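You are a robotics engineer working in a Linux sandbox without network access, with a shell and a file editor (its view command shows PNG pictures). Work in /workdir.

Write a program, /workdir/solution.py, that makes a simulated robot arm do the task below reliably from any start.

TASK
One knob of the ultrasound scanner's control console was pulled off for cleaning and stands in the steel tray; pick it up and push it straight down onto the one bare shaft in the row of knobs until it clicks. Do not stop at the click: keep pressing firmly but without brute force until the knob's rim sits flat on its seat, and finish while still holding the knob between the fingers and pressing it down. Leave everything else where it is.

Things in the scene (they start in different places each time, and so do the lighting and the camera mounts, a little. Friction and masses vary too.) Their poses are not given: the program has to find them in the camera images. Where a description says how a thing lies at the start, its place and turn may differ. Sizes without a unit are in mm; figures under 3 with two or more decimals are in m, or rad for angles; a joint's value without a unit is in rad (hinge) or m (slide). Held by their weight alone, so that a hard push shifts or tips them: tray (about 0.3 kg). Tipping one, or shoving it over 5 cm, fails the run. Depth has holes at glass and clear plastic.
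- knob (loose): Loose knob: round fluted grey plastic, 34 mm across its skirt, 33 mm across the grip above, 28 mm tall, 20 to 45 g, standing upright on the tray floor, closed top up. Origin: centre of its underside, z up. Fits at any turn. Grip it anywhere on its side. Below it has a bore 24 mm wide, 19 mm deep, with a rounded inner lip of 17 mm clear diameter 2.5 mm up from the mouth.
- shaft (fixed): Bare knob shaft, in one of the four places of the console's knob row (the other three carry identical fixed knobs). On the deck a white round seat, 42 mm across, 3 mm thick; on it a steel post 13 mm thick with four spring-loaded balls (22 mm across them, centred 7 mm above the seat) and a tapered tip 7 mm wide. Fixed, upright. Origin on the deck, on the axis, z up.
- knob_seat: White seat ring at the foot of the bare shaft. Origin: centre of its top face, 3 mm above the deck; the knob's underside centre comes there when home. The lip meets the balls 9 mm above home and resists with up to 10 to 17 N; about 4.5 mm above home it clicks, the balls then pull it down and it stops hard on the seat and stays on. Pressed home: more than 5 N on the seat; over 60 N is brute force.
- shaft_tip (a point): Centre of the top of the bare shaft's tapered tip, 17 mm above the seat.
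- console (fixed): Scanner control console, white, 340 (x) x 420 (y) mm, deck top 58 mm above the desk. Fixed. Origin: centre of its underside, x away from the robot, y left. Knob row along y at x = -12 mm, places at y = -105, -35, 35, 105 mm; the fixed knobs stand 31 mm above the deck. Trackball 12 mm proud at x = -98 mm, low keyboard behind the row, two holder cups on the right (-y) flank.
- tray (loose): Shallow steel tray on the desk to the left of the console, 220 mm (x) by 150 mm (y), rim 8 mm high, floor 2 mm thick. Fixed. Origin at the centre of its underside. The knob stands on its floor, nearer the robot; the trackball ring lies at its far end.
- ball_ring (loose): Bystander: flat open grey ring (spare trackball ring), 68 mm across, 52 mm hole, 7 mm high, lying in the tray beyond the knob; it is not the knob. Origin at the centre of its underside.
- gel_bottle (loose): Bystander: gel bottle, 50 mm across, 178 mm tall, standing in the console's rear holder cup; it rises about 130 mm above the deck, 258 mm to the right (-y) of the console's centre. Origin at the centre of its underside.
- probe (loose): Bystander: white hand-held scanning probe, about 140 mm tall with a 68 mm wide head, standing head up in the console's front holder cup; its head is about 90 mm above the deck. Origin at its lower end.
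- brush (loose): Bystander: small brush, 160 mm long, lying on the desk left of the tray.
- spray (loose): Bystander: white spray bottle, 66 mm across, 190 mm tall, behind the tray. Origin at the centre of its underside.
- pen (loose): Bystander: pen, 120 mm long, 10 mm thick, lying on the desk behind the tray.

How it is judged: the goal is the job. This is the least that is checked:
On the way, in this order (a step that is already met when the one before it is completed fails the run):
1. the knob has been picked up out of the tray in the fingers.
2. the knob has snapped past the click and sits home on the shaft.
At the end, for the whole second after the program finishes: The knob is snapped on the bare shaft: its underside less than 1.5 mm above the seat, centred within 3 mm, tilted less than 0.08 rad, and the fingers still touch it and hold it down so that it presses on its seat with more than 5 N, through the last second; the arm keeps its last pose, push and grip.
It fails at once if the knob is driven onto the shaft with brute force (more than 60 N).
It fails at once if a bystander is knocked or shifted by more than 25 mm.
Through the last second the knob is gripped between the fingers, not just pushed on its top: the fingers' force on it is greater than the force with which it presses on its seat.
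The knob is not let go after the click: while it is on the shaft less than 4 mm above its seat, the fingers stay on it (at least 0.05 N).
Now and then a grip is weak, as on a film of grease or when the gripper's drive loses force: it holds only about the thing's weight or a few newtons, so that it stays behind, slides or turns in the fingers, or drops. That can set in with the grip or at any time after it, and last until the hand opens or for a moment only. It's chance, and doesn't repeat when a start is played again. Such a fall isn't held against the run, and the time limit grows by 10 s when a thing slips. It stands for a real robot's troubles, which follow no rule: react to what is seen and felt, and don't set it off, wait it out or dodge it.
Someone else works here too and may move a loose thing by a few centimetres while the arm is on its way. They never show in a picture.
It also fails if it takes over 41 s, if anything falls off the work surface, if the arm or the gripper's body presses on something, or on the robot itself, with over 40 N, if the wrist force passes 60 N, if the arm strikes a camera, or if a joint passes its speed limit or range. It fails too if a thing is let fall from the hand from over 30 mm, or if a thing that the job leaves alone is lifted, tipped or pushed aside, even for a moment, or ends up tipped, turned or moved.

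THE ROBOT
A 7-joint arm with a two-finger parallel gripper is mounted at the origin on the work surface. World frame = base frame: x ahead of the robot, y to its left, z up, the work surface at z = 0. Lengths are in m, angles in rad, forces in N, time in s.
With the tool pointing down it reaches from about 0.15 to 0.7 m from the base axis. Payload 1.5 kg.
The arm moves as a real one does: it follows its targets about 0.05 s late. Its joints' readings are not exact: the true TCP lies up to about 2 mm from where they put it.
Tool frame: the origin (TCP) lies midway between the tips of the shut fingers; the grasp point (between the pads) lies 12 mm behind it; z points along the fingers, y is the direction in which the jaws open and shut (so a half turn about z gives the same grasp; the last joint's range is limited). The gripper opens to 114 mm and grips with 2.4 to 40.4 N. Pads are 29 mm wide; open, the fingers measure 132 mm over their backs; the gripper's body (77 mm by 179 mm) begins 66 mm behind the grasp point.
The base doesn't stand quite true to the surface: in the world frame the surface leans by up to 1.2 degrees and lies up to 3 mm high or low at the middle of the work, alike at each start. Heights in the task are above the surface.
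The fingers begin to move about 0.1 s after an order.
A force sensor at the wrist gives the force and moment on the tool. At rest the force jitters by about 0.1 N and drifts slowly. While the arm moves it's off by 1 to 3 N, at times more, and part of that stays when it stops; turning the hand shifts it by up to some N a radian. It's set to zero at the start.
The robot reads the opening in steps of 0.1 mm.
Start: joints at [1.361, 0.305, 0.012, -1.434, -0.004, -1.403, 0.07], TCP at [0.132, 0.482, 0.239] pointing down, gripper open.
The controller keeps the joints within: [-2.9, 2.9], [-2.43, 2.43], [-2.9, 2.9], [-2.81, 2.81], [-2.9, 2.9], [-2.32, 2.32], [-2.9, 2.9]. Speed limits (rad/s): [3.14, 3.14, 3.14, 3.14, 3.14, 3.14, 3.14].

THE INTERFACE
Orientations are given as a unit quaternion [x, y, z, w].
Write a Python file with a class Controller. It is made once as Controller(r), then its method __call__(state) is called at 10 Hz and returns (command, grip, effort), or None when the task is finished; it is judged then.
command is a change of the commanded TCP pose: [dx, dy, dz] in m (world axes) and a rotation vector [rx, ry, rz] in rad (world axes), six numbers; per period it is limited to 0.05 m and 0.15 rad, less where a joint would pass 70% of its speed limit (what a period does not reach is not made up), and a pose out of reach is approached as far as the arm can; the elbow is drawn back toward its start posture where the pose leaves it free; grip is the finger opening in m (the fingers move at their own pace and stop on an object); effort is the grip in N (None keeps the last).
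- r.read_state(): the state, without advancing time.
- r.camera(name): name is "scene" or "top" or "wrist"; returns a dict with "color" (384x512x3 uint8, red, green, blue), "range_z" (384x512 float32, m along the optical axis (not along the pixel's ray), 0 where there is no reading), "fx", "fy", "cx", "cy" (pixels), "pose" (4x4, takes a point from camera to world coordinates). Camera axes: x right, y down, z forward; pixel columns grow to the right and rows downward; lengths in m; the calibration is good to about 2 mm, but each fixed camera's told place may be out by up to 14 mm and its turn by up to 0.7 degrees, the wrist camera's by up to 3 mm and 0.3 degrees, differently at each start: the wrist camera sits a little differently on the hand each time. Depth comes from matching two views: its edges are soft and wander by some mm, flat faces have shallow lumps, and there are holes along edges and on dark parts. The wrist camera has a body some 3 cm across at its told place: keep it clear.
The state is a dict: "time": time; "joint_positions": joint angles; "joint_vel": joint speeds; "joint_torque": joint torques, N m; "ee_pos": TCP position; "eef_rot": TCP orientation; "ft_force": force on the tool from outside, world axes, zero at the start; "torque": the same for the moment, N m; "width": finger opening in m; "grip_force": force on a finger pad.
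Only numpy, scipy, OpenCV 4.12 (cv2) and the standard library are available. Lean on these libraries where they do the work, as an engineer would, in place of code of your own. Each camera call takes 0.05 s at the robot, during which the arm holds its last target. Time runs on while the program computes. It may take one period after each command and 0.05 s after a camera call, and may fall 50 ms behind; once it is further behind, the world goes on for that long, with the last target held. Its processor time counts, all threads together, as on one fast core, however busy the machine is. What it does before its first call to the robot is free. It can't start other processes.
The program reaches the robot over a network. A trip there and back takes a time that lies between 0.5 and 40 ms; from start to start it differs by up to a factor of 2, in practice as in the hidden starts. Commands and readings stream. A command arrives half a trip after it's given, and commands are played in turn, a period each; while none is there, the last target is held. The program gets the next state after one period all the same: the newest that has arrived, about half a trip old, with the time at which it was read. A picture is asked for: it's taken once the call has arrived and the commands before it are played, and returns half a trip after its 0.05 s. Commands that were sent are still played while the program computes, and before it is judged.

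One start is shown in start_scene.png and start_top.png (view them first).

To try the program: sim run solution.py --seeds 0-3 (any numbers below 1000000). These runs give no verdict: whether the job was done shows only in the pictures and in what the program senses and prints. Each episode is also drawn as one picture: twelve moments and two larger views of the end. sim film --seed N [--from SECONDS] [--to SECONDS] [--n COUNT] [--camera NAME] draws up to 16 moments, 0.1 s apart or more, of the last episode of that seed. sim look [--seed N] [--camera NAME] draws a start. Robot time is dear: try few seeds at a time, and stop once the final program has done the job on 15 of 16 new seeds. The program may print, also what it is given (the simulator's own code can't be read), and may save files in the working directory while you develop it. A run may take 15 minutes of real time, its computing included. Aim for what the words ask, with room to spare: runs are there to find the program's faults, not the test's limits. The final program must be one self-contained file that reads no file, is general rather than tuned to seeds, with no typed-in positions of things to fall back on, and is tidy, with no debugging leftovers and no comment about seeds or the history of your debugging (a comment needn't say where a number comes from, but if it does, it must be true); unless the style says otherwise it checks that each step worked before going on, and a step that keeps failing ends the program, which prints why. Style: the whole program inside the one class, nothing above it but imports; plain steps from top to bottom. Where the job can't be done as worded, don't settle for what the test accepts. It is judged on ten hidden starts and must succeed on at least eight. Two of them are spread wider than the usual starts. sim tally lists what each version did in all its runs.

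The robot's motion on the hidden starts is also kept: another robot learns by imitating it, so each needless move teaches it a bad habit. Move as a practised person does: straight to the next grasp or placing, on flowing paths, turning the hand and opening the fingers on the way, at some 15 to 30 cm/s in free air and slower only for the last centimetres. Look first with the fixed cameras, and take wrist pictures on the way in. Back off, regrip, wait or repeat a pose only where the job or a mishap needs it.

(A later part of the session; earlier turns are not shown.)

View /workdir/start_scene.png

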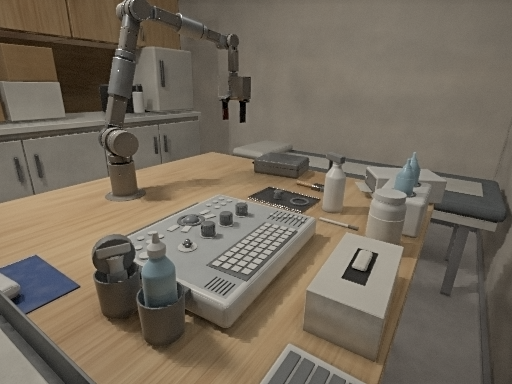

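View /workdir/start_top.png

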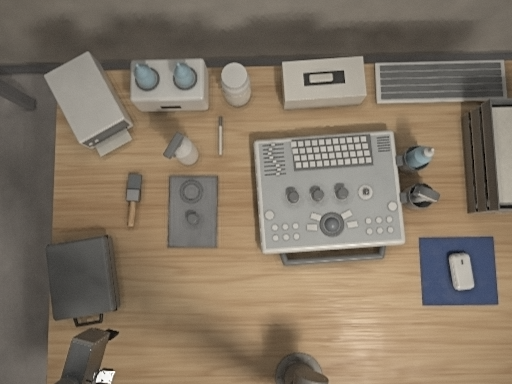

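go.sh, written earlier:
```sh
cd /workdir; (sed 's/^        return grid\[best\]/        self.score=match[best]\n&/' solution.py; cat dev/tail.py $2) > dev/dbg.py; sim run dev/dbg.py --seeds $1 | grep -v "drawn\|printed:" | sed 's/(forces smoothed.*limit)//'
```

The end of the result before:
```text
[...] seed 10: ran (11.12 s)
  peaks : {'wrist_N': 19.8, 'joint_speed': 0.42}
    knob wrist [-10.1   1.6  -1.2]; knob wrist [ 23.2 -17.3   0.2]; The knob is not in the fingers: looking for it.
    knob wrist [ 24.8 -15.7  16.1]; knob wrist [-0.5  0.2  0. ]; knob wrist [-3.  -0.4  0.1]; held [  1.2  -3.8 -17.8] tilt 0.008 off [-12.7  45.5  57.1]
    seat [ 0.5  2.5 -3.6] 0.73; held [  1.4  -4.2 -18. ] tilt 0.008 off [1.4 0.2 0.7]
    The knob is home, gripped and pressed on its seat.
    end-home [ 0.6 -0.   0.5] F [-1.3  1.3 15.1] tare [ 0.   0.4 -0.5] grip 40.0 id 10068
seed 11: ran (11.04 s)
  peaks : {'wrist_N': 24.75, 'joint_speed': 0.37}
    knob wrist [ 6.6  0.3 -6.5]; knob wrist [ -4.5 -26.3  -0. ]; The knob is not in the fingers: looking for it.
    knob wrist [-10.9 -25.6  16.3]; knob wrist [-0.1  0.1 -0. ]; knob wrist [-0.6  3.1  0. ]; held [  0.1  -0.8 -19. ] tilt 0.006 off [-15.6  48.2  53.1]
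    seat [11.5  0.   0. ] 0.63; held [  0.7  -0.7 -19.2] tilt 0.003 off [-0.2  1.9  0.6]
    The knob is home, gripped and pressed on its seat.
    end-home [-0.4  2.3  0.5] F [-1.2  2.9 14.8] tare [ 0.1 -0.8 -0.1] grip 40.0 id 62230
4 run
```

```bash
cd /workdir; cat > dev/h_G.py <<'E'
Dbg=Controller
class Controller(Dbg):
    def line_up(s):
        ok=yield from super().line_up(); a=int(s.id)
        s.wanted_attitude=Rotation.from_rotvec([.08*np.cos(a),.08*np.sin(a),0])*s.wanted_attitude
        return ok
E
sh dev/go.sh 4-5 dev/h_G.py; sed -n 1,300p solution.py
```

```text
seed 4: ran (8.27 s)
  peaks : {'wrist_N': 18.77, 'joint_speed': 0.32}
    knob wrist [ 0.4 -0.9  7.4]; knob wrist [1.  0.6 0.4]; held [ -1.7  -1.7 -18.3] tilt 0.029 off [-13.3  33.1  59.6]
    seat [ 8.  -0.5 -2.8] 0.77; held [ -1.7  -2.4 -18.5] tilt 0.037 off [1.3 0.8 1.1]
    The press ended firm: knob 1.1 mm above its seat, tilted 0.037 rad.
    held [ -1.6  -1.4 -18.5] tilt 0.004 off [ 0.5 -0.2  0.7]
    The knob is home, gripped and pressed on its seat.
    end-home [0.8 0.6 0.8] F [-0.1  0.5 16.8] tare [ 0.8 -0.4  0.1] grip 40.1 id 19729
seed 5: ran (8.37 s)
  peaks : {'wrist_N': 19.04, 'joint_speed': 0.31}
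    knob wrist [-5.3 -2.7  9.8]; knob wrist [1.2 0.5 0.1]; held [ -1.3  -0.2 -17.1] tilt 0.008 off [-16.6  43.8  56.8]
    seat [-1.   0.  -2.3] 0.70; held [ -0.7  -0.7 -17.2] tilt 0.067 off [ 1.6 -0.6  1.4]
    The press ended firm: knob 1.4 mm above its seat, tilted 0.067 rad.
    held [ -1.2  -1.4 -17.3] tilt 0.006 off [1.8 0.2 0.7]
    The knob is home, gripped and pressed on its seat.
    end-home [ 0.9 -1.   0.7] F [-2.3 -0.7 14.2] tare [-0.4 -0.3 -0.4] grip 40.0 id 32451
2 run
import cv2
import numpy as np
from scipy import ndimage
from scipy.spatial.transform import Rotation


class Controller:
    """Takes the loose knob from the tray and presses it home on the console's bare shaft.

    The steps are generators that yield one command per period. Units: m, rad, s, N.
    A knob's position always means the centre of its top face.
    """

    DT = 0.1
    SPEED = 0.28
    ACCEL = 0.9
    STIFFNESS = 2300.0      # of the arm along the push, N/m

    DECK_HEIGHT = 0.058
    ROW = [(-0.012, y) for y in (-0.105, -0.035, 0.035, 0.105)]     # in the console's frame
    SEAT_RADIUS = 0.0205
    SEAT_RISE = 0.002       # above the deck's face as the depth pictures show it
    KNOB_HEIGHT = 0.028
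    KNOB_WIDTH = 0.033

    PICK_YAW = 0.2          # of the hand's camera side, from the console's x axis
    FIT_YAW = -1.0          # the camera leads on the way in, so the knob does not hide the seat
    OPENING = 0.060
    GRIP_DEPTH = 0.016      # fingertips below the knob's top
    DEEPEST_GRIP = 0.022    # any deeper, and they might bear on the seat in the knob's stead
    GRIP_FORCE = 40.0
    CLICK_FORCE = 25.0      # most push used to pass the balls
    HOLD_FORCE = 15.0       # push kept on the seat

    def __init__(self, r):
        self.r = r
        self.program = self.steps()

    def __call__(self, state):
        self.state = state
        try:
            return next(self.program, None)
        except RuntimeError as reason:
            print(f"Stopped: {reason}")
            return None

    # ------------------------------------------------------------------ the job

    def steps(self):
        self.start()
        knob = self.survey()
        for _ in range(4):
            if (yield from self.pick(knob)) and (yield from self.carry()) and (yield from self.fit()):
                print("The knob is home, gripped and pressed on its seat.")
                return
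            print("The knob is not in the fingers: looking for it.")
            knob = yield from self.find_again()
        raise RuntimeError("the knob keeps escaping the fingers")

    def start(self):
        """Note how the wrist camera sits on the hand, and begin from the present pose."""
        camera = self.r.camera("wrist")["pose"]
        state = self.r.read_state()
        self.target = np.array(state["ee_pos"], float)
        self.attitude = self.wanted_attitude = Rotation.from_quat(state["eef_rot"])
        tool = np.eye(4)
        tool[:3, :3], tool[:3, 3] = self.attitude.as_matrix(), self.target
        self.tool_in_camera = np.linalg.solve(camera, tool)
        self.velocity, self.spin = np.zeros(3), np.zeros(3)
        self.up = np.array([0.0, 0.0, 1.0])
        self.grip, self.effort = self.OPENING, self.GRIP_FORCE

    def survey(self):
        """Find the console, its bare shaft and the loose knob with the top camera."""
        for _ in range(3):
            view = self.look("top")
            if not self.find_console(view):
                continue
            left = np.array([-np.sin(self.heading), np.cos(self.heading)])
            knobs = [k for k in self.loose_knobs(view) if (k[:2] - self.console) @ left > 0.21]
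            if knobs:
                return min(knobs, key=lambda k: np.linalg.norm(k[:2]))
        raise RuntimeError("the top camera shows no console with a bare shaft and a loose knob beside it")

    def pick(self, knob):
        """Come down on the knob, looking twice on the way in case it was moved, and grip it."""
        yaw = self.heading + self.PICK_YAW
        self.grip, self.effort = self.OPENING, self.GRIP_FORCE
        self.face(yaw)
        rise, within = 0.04, 0.09
        for _ in range(6):
            yield from self.glide(knob + rise * self.up, within)
            view = self.look("wrist")
            seen = self.nearest_knob(view, knob)
            if seen is None:
                seen = self.nearest_knob(self.look("top"), knob)
                knob = knob if seen is None else seen
                rise, within = 0.10, 0.02
                continue
            confirmed = within < 0.02 and np.linalg.norm(seen - knob) < 0.008
            knob, self.up = seen, view["up"]
            if confirmed:
                break
            yaw = self.clear_yaw(view, knob, yaw)
            self.face(yaw)
            rise, within = 0.025, 0.012
        else:
            raise RuntimeError("the wrist camera does not find the knob standing still and upright")
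        yield from self.glide(knob - self.GRIP_DEPTH * self.up, 0.001, speed=0.12)
        if self.state["ft_force"][2] > 10:      # a finger has landed on something
            return False
        for _ in range(3):
            if (yield from self.close()):
                return True
            if not self.holding():
                return False
            print("The grip is weak: gripping again.")
            yield from self.release()
        raise RuntimeError("the gripper does not reach its force")

    def carry(self):
        """Swing the knob over the console's knobs toward the shaft. False if it is lost."""
        start = self.target.copy()
        above = self.seat + 0.07 * self.up
        bend = start + self.limit(above - start, 0.11)
        bend[2] = above[2] + 0.01
        self.face(self.heading + self.FIT_YAW)
        return ((yield from self.glide(start + 0.06 * self.up, 0.04, laden=True))
                and (yield from self.glide(bend, 0.07, laden=True))
                and (yield from self.glide(above, 0.05, laden=True)))

    def fit(self):
        """Line the knob up, press it home and see that it sits. False if it is lost."""
        if not (yield from self.line_up()):
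            return False
        levelled = False
        for _ in range(7):
            felt = yield from self.press()
            if felt == "sliding":
                yield from self.ease_off()
            view = self.look("wrist")
            knob, axis = self.held_knob(view)
            self.state = self.r.read_state()
            if not self.holding():
                return False
            if knob is None:
                continue
            offset = knob - self.KNOB_HEIGHT * axis - self.seat
            gap = offset @ self.up
            on_shaft = gap < 0.013 and np.linalg.norm(np.cross(offset, self.up)) < 0.006
            upright, _ = Rotation.align_vectors([self.up], [axis])
            flat = upright.magnitude() < (0.05 if levelled else 0.028)
            sound_grip = self.squeezing() and (knob - view["tcp"]) @ self.up < self.DEEPEST_GRIP
            pressed = felt == "firm" and self.push() > 0.7 * self.HOLD_FORCE
            if pressed and sound_grip and on_shaft and flat and gap < 0.0015:
                return True

            print(f"The press ended {felt}: knob {gap * 1000:.1f} mm above its seat, "
                  f"tilted {upright.magnitude():.3f} rad.")
            self.home = self.over_shaft(view["tcp"] - gap * self.up)
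            if not on_shaft:
                yield from self.ease_off()
                yield from self.glide(self.home + 0.07 * self.up, 0.005, speed=0.12)
                if not (yield from self.line_up()):
                    return False
            elif not sound_grip:
                yield from (self.regrip(knob) if gap > 0.005 else self.regrip_in_touch(knob))
                self.home = self.over_shaft(self.state["ee_pos"] - gap * self.up)
            elif not flat:
                self.wanted_attitude, levelled = upright * self.wanted_attitude, True
        raise RuntimeError("the knob will not sit pressed on its seat")

    def line_up(self):
        """Measure seat and held knob in one picture, then bring the bore just over the shaft's tip."""
        for _ in range(3):
            view = self.look("wrist")
            knob, axis = self.held_knob(view)
            seat = self.find_seat(view)
            if knob is not None and seat is not None:
                break
            if not (yield from self.glide(self.target + 0.025 * self.up, 0.005, laden=True)):
                return False
        else:
            raise RuntimeError("the wrist camera does not show both the seat and the held knob's top")
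        self.seat, self.up = seat, view["up"]
        knob_in_hand, axis_in_hand = view["attitude"].inv().apply([knob - view["tcp"], axis])
        self.face(self.heading + self.FIT_YAW)
        upright, _ = Rotation.align_vectors([self.up], [self.wanted_attitude.apply(axis_in_hand)])
        if upright.magnitude() > 0.7:
            raise RuntimeError("the knob has turned too far in the fingers")
        if upright.magnitude() > 0.05:
            self.wanted_attitude = upright * self.wanted_attitude
        self.home = seat + self.KNOB_HEIGHT * self.up - self.wanted_attitude.apply(knob_in_hand)
        arrived = ((yield from self.glide(self.home + 0.045 * self.up, 0.012, laden=True))
                   and (yield from self.glide(self.home + 0.018 * self.up, 0.003, speed=0.08, laden=True)))
        self.tare = np.array(self.state["ft_force"])
        return arrived

    def press(self):
        """Push down by feel, through the click. Tells how it ended: "firm", "sliding" or "blocked"."""
        steady = 0
        for _ in range(40):
            self.velocity = np.zeros(3)
            push = self.push()
            gap = (self.state["ee_pos"] - self.home) @ self.up
            clicked = gap < 0.0045
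            error = (self.HOLD_FORCE if clicked else self.CLICK_FORCE) - push
            steady = steady + 1 if abs(error) < 3 else 0
            if gap < -0.0015 or not self.holding():
                return "sliding"
            if gap > 0.014 and push > 10:
                return "blocked"
            if steady >= 3:
                return "firm" if clicked else "blocked"
            down = np.clip(0.4 * error / self.STIFFNESS, -0.002, 0.0025)
            side = self.state["ft_force"] - self.tare - push * self.up
            give = self.limit(0.00015 * (side - self.limit(side, 2.5)), 0.0005)
            self.velocity = (give - down * self.up) / self.DT
            yield from self.send()
        return "blocked"

    # ------------------------------------------------------------------ mishaps

    def regrip(self, knob):
        """Take a fresh grip on a knob that rests on the shaft's balls, short of the click."""
        yield from self.ease_off()
        yield from self.release()
        yield from self.glide(self.over_shaft(knob - self.GRIP_DEPTH * self.up), 0.0005, speed=0.04)
        yield from self.close()

    def regrip_in_touch(self, knob):
        """Take a fresh grip on a knob that has clicked: one finger leans on it while the hand opens."""
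        self.effort = 2.5
        yield from self.ease_off()
        rise = (knob - self.state["ee_pos"]) @ self.up - self.GRIP_DEPTH - 0.002
        yield from self.nudge(max(rise, 0.0) * self.up, 4)
        jaw = self.attitude.apply([0, 1, 0])
        yield from self.nudge(0.005 * jaw, 3)
        for slack in np.linspace(0.002, 0.012, 6):
            self.grip = self.KNOB_WIDTH + slack
            yield from self.nudge(0.001 * jaw, 1)
        self.grip = 0.0
        yield from self.nudge(-0.011 * jaw, 7)
        yield from self.close()

    def find_again(self):
        """Open the hand above the place where the knob was lost and look for it."""
        lost = self.state["ee_pos"] - 0.1 * self.velocity
        lookout = np.array([lost[0], lost[1], lost[2] + 0.06])
        self.grip = self.OPENING
        for _ in range(3):
            yield from self.glide(lookout, 0.002)
            for camera in ("wrist", "top"):
                knob = self.nearest_knob(self.look(camera), lost)
                if knob is not None:
                    return knob
            lookout = lookout + 0.05 * self.up
        raise RuntimeError("the knob was lost and is nowhere to be seen standing upright")

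    # ------------------------------------------------------------------ moving

    def send(self):
        """One period at the present velocity, with the hand turning toward its wanted attitude."""
        turn = (self.wanted_attitude * self.attitude.inv()).as_rotvec()
        self.spin = self.spin + self.limit(self.pursue(turn, 1.2, 3.0) - self.spin, 4.0 * self.DT)
        self.attitude = Rotation.from_rotvec(self.spin * self.DT) * self.attitude
        self.target = self.target + self.velocity * self.DT
        yield np.r_[self.velocity, self.spin] * self.DT, self.grip, self.effort

    def glide(self, goal, within, speed=SPEED, laden=False):
        """Head for a goal in free air, and hand over still moving when near. False if the knob is lost."""
        for _ in range(70):
            if laden and not self.holding():
                return False
            turning = within < 0.02 and (self.wanted_attitude * self.attitude.inv()).magnitude() > 0.05
            if np.linalg.norm(goal - self.target) <= within and not turning:
                return True
            wanted = self.pursue(goal - self.target, speed, 0.5)
            self.velocity = self.velocity + self.limit(wanted - self.velocity, self.ACCEL * self.DT)
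            yield from self.send()
            if np.linalg.norm(self.velocity) < 0.13:    # when slow, the reading shows the tracking error
                expected = self.target - 0.06 * self.velocity
                self.target = self.target + 0.25 * (self.state["ee_pos"] - expected)
        raise RuntimeError("the arm does not reach its goal")

    def nudge(self, shift, periods):
        """Shift the target evenly, whether or not the hand is free to follow."""
        self.velocity = shift / (periods * self.DT)
        for _ in range(periods):
            yield from self.send()
        self.velocity = np.zeros(3)

    def ease_off(self):
        """Take the push off, by feel."""
        lead = (self.state["ee_pos"] - self.target) @ self.up
        if lead > 0:
            yield from self.nudge(lead * self.up, 1)
        for _ in range(4):
            if self.push() < 2:
                break
```

```bash
cd /workdir; python3 - <<'E'
s=open('solution.py').read()
def rep(a,b):
    global s
    assert s.count(a)==1,a
    s=s.replace(a,b)
rep('''            if pressed and sound_grip and on_shaft and flat and gap < 0.0015:
                return True

            print(f"The press ended {felt}: knob {gap * 1000:.1f} mm above its seat, "
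                  f"tilted {upright.magnitude():.3f} rad.")
''','''            print(f"The press ended {felt}: gap {gap * 1000:.1f} mm, tilt {upright.magnitude():.3f} rad, "
                  f"push {self.push():.1f} N, grip {self.state['grip_force']:.0f} N.")
            if pressed and sound_grip and on_shaft and flat and gap < 0.0015:
                return True

''')
open('solution.py','w').write(s)
E
sim run solution.py --seeds 100-107 | grep -v "printed:" | sed 's/(forces smoothed.*limit)//'
```

```text
seed 100: ran (7.92 s)
  peaks : {'wrist_N': 19.43, 'joint_speed': 0.31}
    The press ended firm: gap 0.6 mm, tilt 0.003 rad, push 16.0 N, grip 40 N.
    The knob is home, gripped and pressed on its seat.
seed 101: ran (7.12 s)
  peaks : {'wrist_N': 19.48, 'joint_speed': 0.32}
    The press ended firm: gap 0.8 mm, tilt 0.006 rad, push 15.4 N, grip 40 N.
    The knob is home, gripped and pressed on its seat.
seed 102: ran (7.96 s)
  peaks : {'wrist_N': 19.99, 'joint_speed': 0.34}
    The press ended firm: gap 0.5 mm, tilt 0.010 rad, push 15.5 N, grip 40 N.
    The knob is home, gripped and pressed on its seat.
seed 103: ran (8.52 s)
  peaks : {'wrist_N': 18.38, 'joint_speed': 0.35}
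    The press ended firm: gap 0.7 mm, tilt 0.004 rad, push 15.9 N, grip 40 N.
    The knob is home, gripped and pressed on its seat.
seed 104: ran (7.86 s)
  peaks : {'wrist_N': 17.54, 'joint_speed': 0.51}
    The press ended firm: gap 0.6 mm, tilt 0.006 rad, push 16.0 N, grip 40 N.
    The knob is home, gripped and pressed on its seat.
seed 105: ran (7.32 s)
  peaks : {'wrist_N': 20.31, 'joint_speed': 0.31}
    The press ended firm: gap 0.7 mm, tilt 0.023 rad, push 14.9 N, grip 40 N.
    The knob is home, gripped and pressed on its seat.
seed 106: ran (7.82 s)
  peaks : {'wrist_N': 18.52, 'joint_speed': 0.38}
    The press ended firm: gap 0.4 mm, tilt 0.009 rad, push 16.3 N, grip 40 N.
    The knob is home, gripped and pressed on its seat.
seed 107: ran (8.07 s)
  peaks : {'wrist_N': 18.14, 'joint_speed': 0.31}
    The press ended firm: gap 0.1 mm, tilt 0.013 rad, push 15.6 N, grip 40 N.
    The knob is home, gripped and pressed on its seat.
seed 100 drawn, picture: /workdir/pics/film_52_100.png
seed 101 drawn, picture: /workdir/pics/film_52_101.png
seed 102 drawn, picture: /workdir/pics/film_52_102.png
seed 103 drawn, picture: /workdir/pics/film_52_103.png
seed 104 drawn, picture: /workdir/pics/film_52_104.png
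seed 105 drawn, picture: /workdir/pics/film_52_105.png
seed 106 drawn, picture: /workdir/pics/film_52_106.png
seed 107 drawn, picture: /workdir/pics/film_52_107.png
8 run
```

```bash
cd /workdir; sim run solution.py --seeds 108-115 | grep -v "printed:" | sed 's/(forces smoothed.*limit)//'
```

View /workdir/pics/film_52_103.png

```text
seed 108: ran (8.12 s)
  peaks : {'wrist_N': 17.16, 'joint_speed': 0.31}
    The press ended firm: gap 0.5 mm, tilt 0.006 rad, push 16.2 N, grip 40 N.
    The knob is home, gripped and pressed on its seat.
seed 109: ran (7.82 s)
  peaks : {'wrist_N': 19.9, 'joint_speed': 0.33}
    The press ended firm: gap 0.5 mm, tilt 0.003 rad, push 15.5 N, grip 40 N.
    The knob is home, gripped and pressed on its seat.
seed 110: ran (7.82 s)
  peaks : {'wrist_N': 13.83, 'joint_speed': 0.31}
    The press ended firm: gap 0.2 mm, tilt 0.009 rad, push 14.4 N, grip 40 N.
    The knob is home, gripped and pressed on its seat.
seed 111: ran (8.02 s)
  peaks : {'wrist_N': 19.04, 'joint_speed': 0.31}
    The press ended firm: gap 0.5 mm, tilt 0.006 rad, push 15.8 N, grip 40 N.
    The knob is home, gripped and pressed on its seat.
seed 112: ran (7.96 s)
  peaks : {'wrist_N': 18.87, 'joint_speed': 0.32}
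    The press ended firm: gap 0.4 mm, tilt 0.009 rad, push 14.8 N, grip 40 N.
    The knob is home, gripped and pressed on its seat.
seed 113: ran (8.16 s)
  peaks : {'wrist_N': 19.37, 'joint_speed': 0.31}
    The press ended firm: gap 0.5 mm, tilt 0.005 rad, push 15.6 N, grip 40 N.
    The knob is home, gripped and pressed on its seat.
seed 114: ran (7.72 s)
  peaks : {'wrist_N': 19.21, 'joint_speed': 0.31}
    The press ended firm: gap 0.5 mm, tilt 0.003 rad, push 15.2 N, grip 40 N.
    The knob is home, gripped and pressed on its seat.
seed 115: ran (7.95 s)
  peaks : {'wrist_N': 18.98, 'joint_speed': 0.5}
    The press ended firm: gap 0.4 mm, tilt 0.005 rad, push 15.6 N, grip 40 N.
    The knob is home, gripped and pressed on its seat.
seed 108 drawn, picture: /workdir/pics/film_60_108.png
seed 109 drawn, picture: /workdir/pics/film_60_109.png
seed 110 drawn, picture: /workdir/pics/film_60_110.png
seed 111 drawn, picture: /workdir/pics/film_60_111.png
seed 112 drawn, picture: /workdir/pics/film_60_112.png
seed 113 drawn, picture: /workdir/pics/film_60_113.png
seed 114 drawn, picture: /workdir/pics/film_60_114.png
seed 115 drawn, picture: /workdir/pics/film_60_115.png
8 run
```

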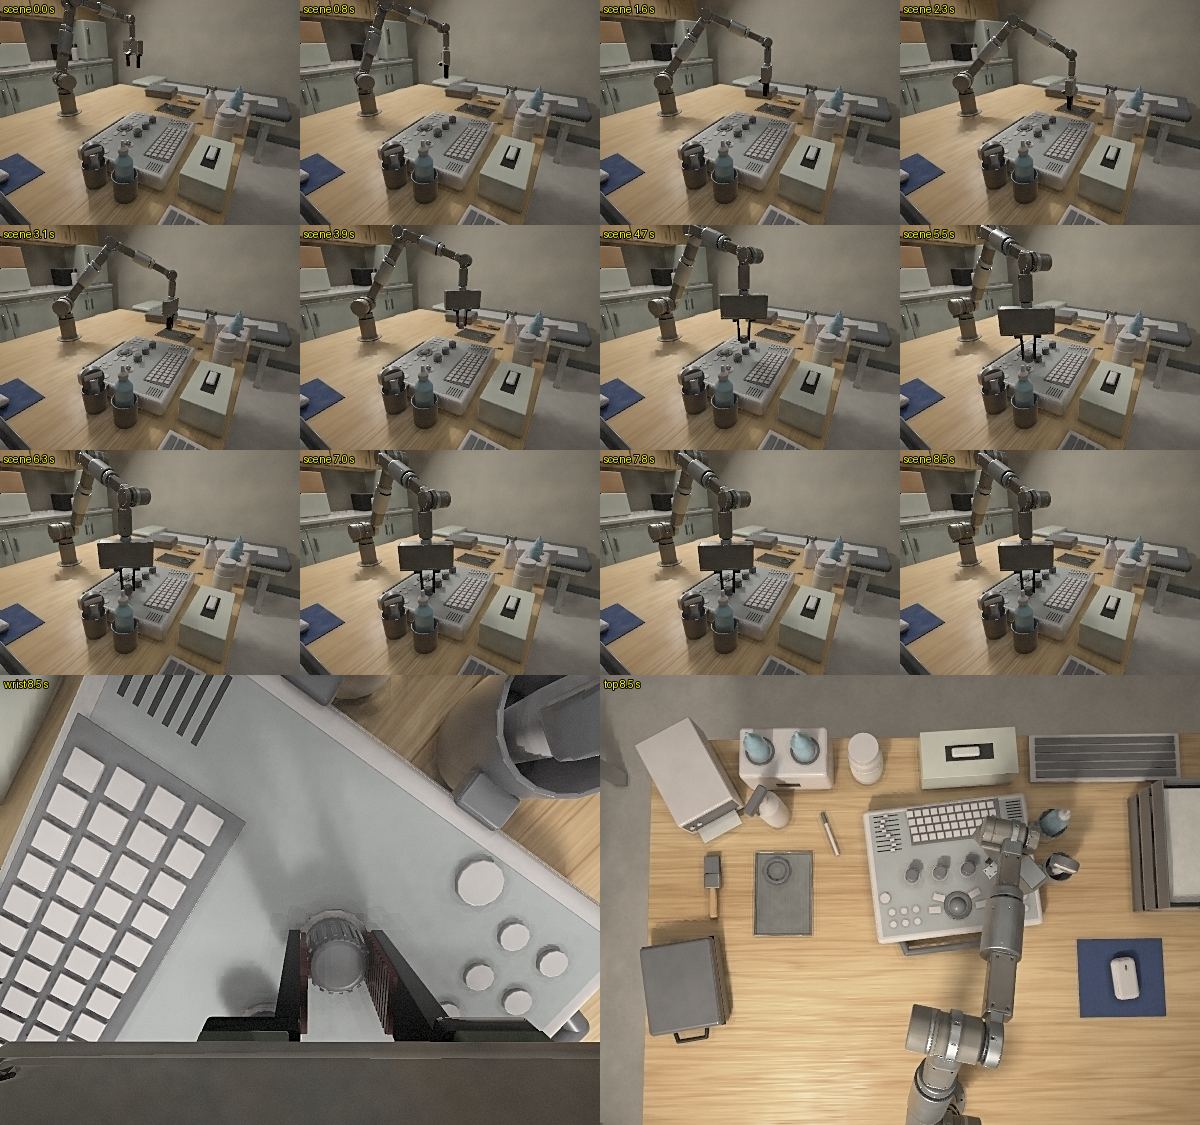

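```bash
cd /workdir; sim tally | tail -25; grep -n -i "seed\|pickle\|open(" solution.py
```

View /workdir/pics/film_52_105.png

```text
versions 1-5: 19 runs
version 6, dev/dbg.py: 1 runs, on seeds 4; peak wrist force 22 N, highest fall 1 mm, largest shift of a thing to be left alone 0 mm
version 7, dev/dbg.py: 1 runs, on seeds 5; peak wrist force 17 N, highest fall 0 mm, largest shift of a thing to be left alone 0 mm
version 8, dev/dbg.py: 1 runs, on seeds 6; peak wrist force 19 N, highest fall 1 mm, largest shift of a thing to be left alone 0 mm
version 9, dev/dbg.py: 5 runs, on seeds 7-11; peak wrist force 20 N, highest fall 82 mm, largest shift of a thing to be left alone 0 mm
version 10, dev/dbg.py: 3 runs, on seeds 4-6; peak wrist force 19 N, highest fall 0 mm, largest shift of a thing to be left alone 0 mm
version 11, dev/dbg.py: 2 runs, on seeds 7-8; peak wrist force 18 N, highest fall 0 mm, largest shift of a thing to be left alone 0 mm
version 12, dev/dbg.py: 3 runs, on seeds 9-11; peak wrist force 20 N, highest fall 0 mm, largest shift of a thing to be left alone 0 mm
version 13, dev/dbg.py: 2 runs, on seeds 4-5; peak wrist force 19 N, highest fall 0 mm, largest shift of a thing to be left alone 0 mm
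version 14, dev/dbg.py: 1 runs, on seeds 7; peak wrist force 19 N, highest fall 0 mm, largest shift of a thing to be left alone 0 mm
version 15, dev/dbg.py: 4 runs, on seeds 8-11; peak wrist force 25 N, highest fall 1 mm, largest shift of a thing to be left alone 0 mm
version 16, dev/dbg.py: 2 runs, on seeds 4-5; peak wrist force 19 N, highest fall 0 mm, largest shift of a thing to be left alone 0 mm
version 17, solution.py as it stands: 16 runs, on seeds 100-115; peak wrist force 20 N, highest fall 0 mm, largest shift of a thing to be left alone 0 mm
```

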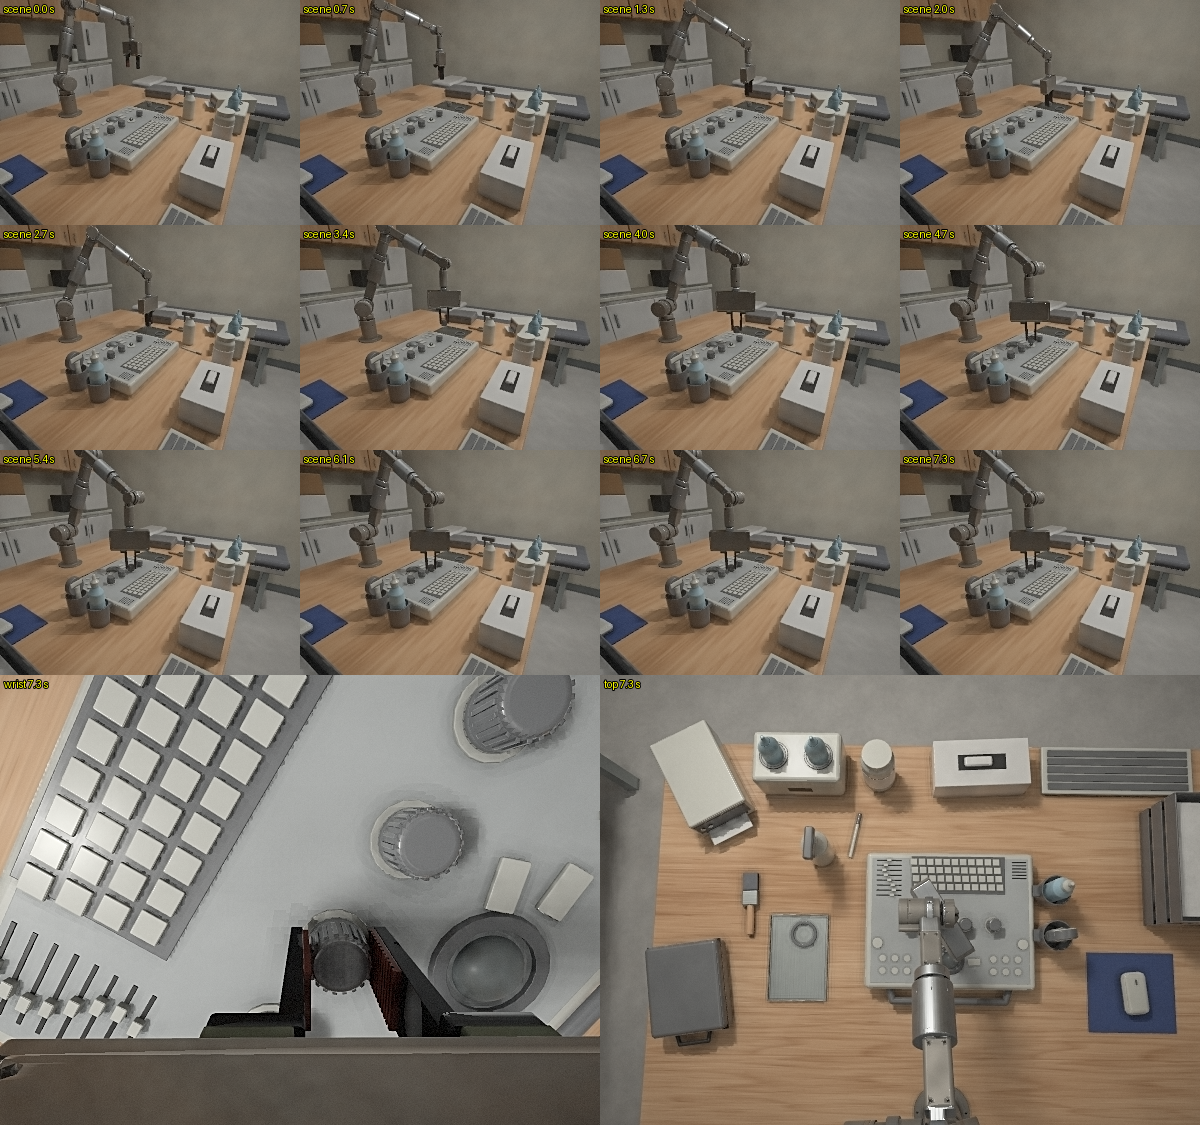

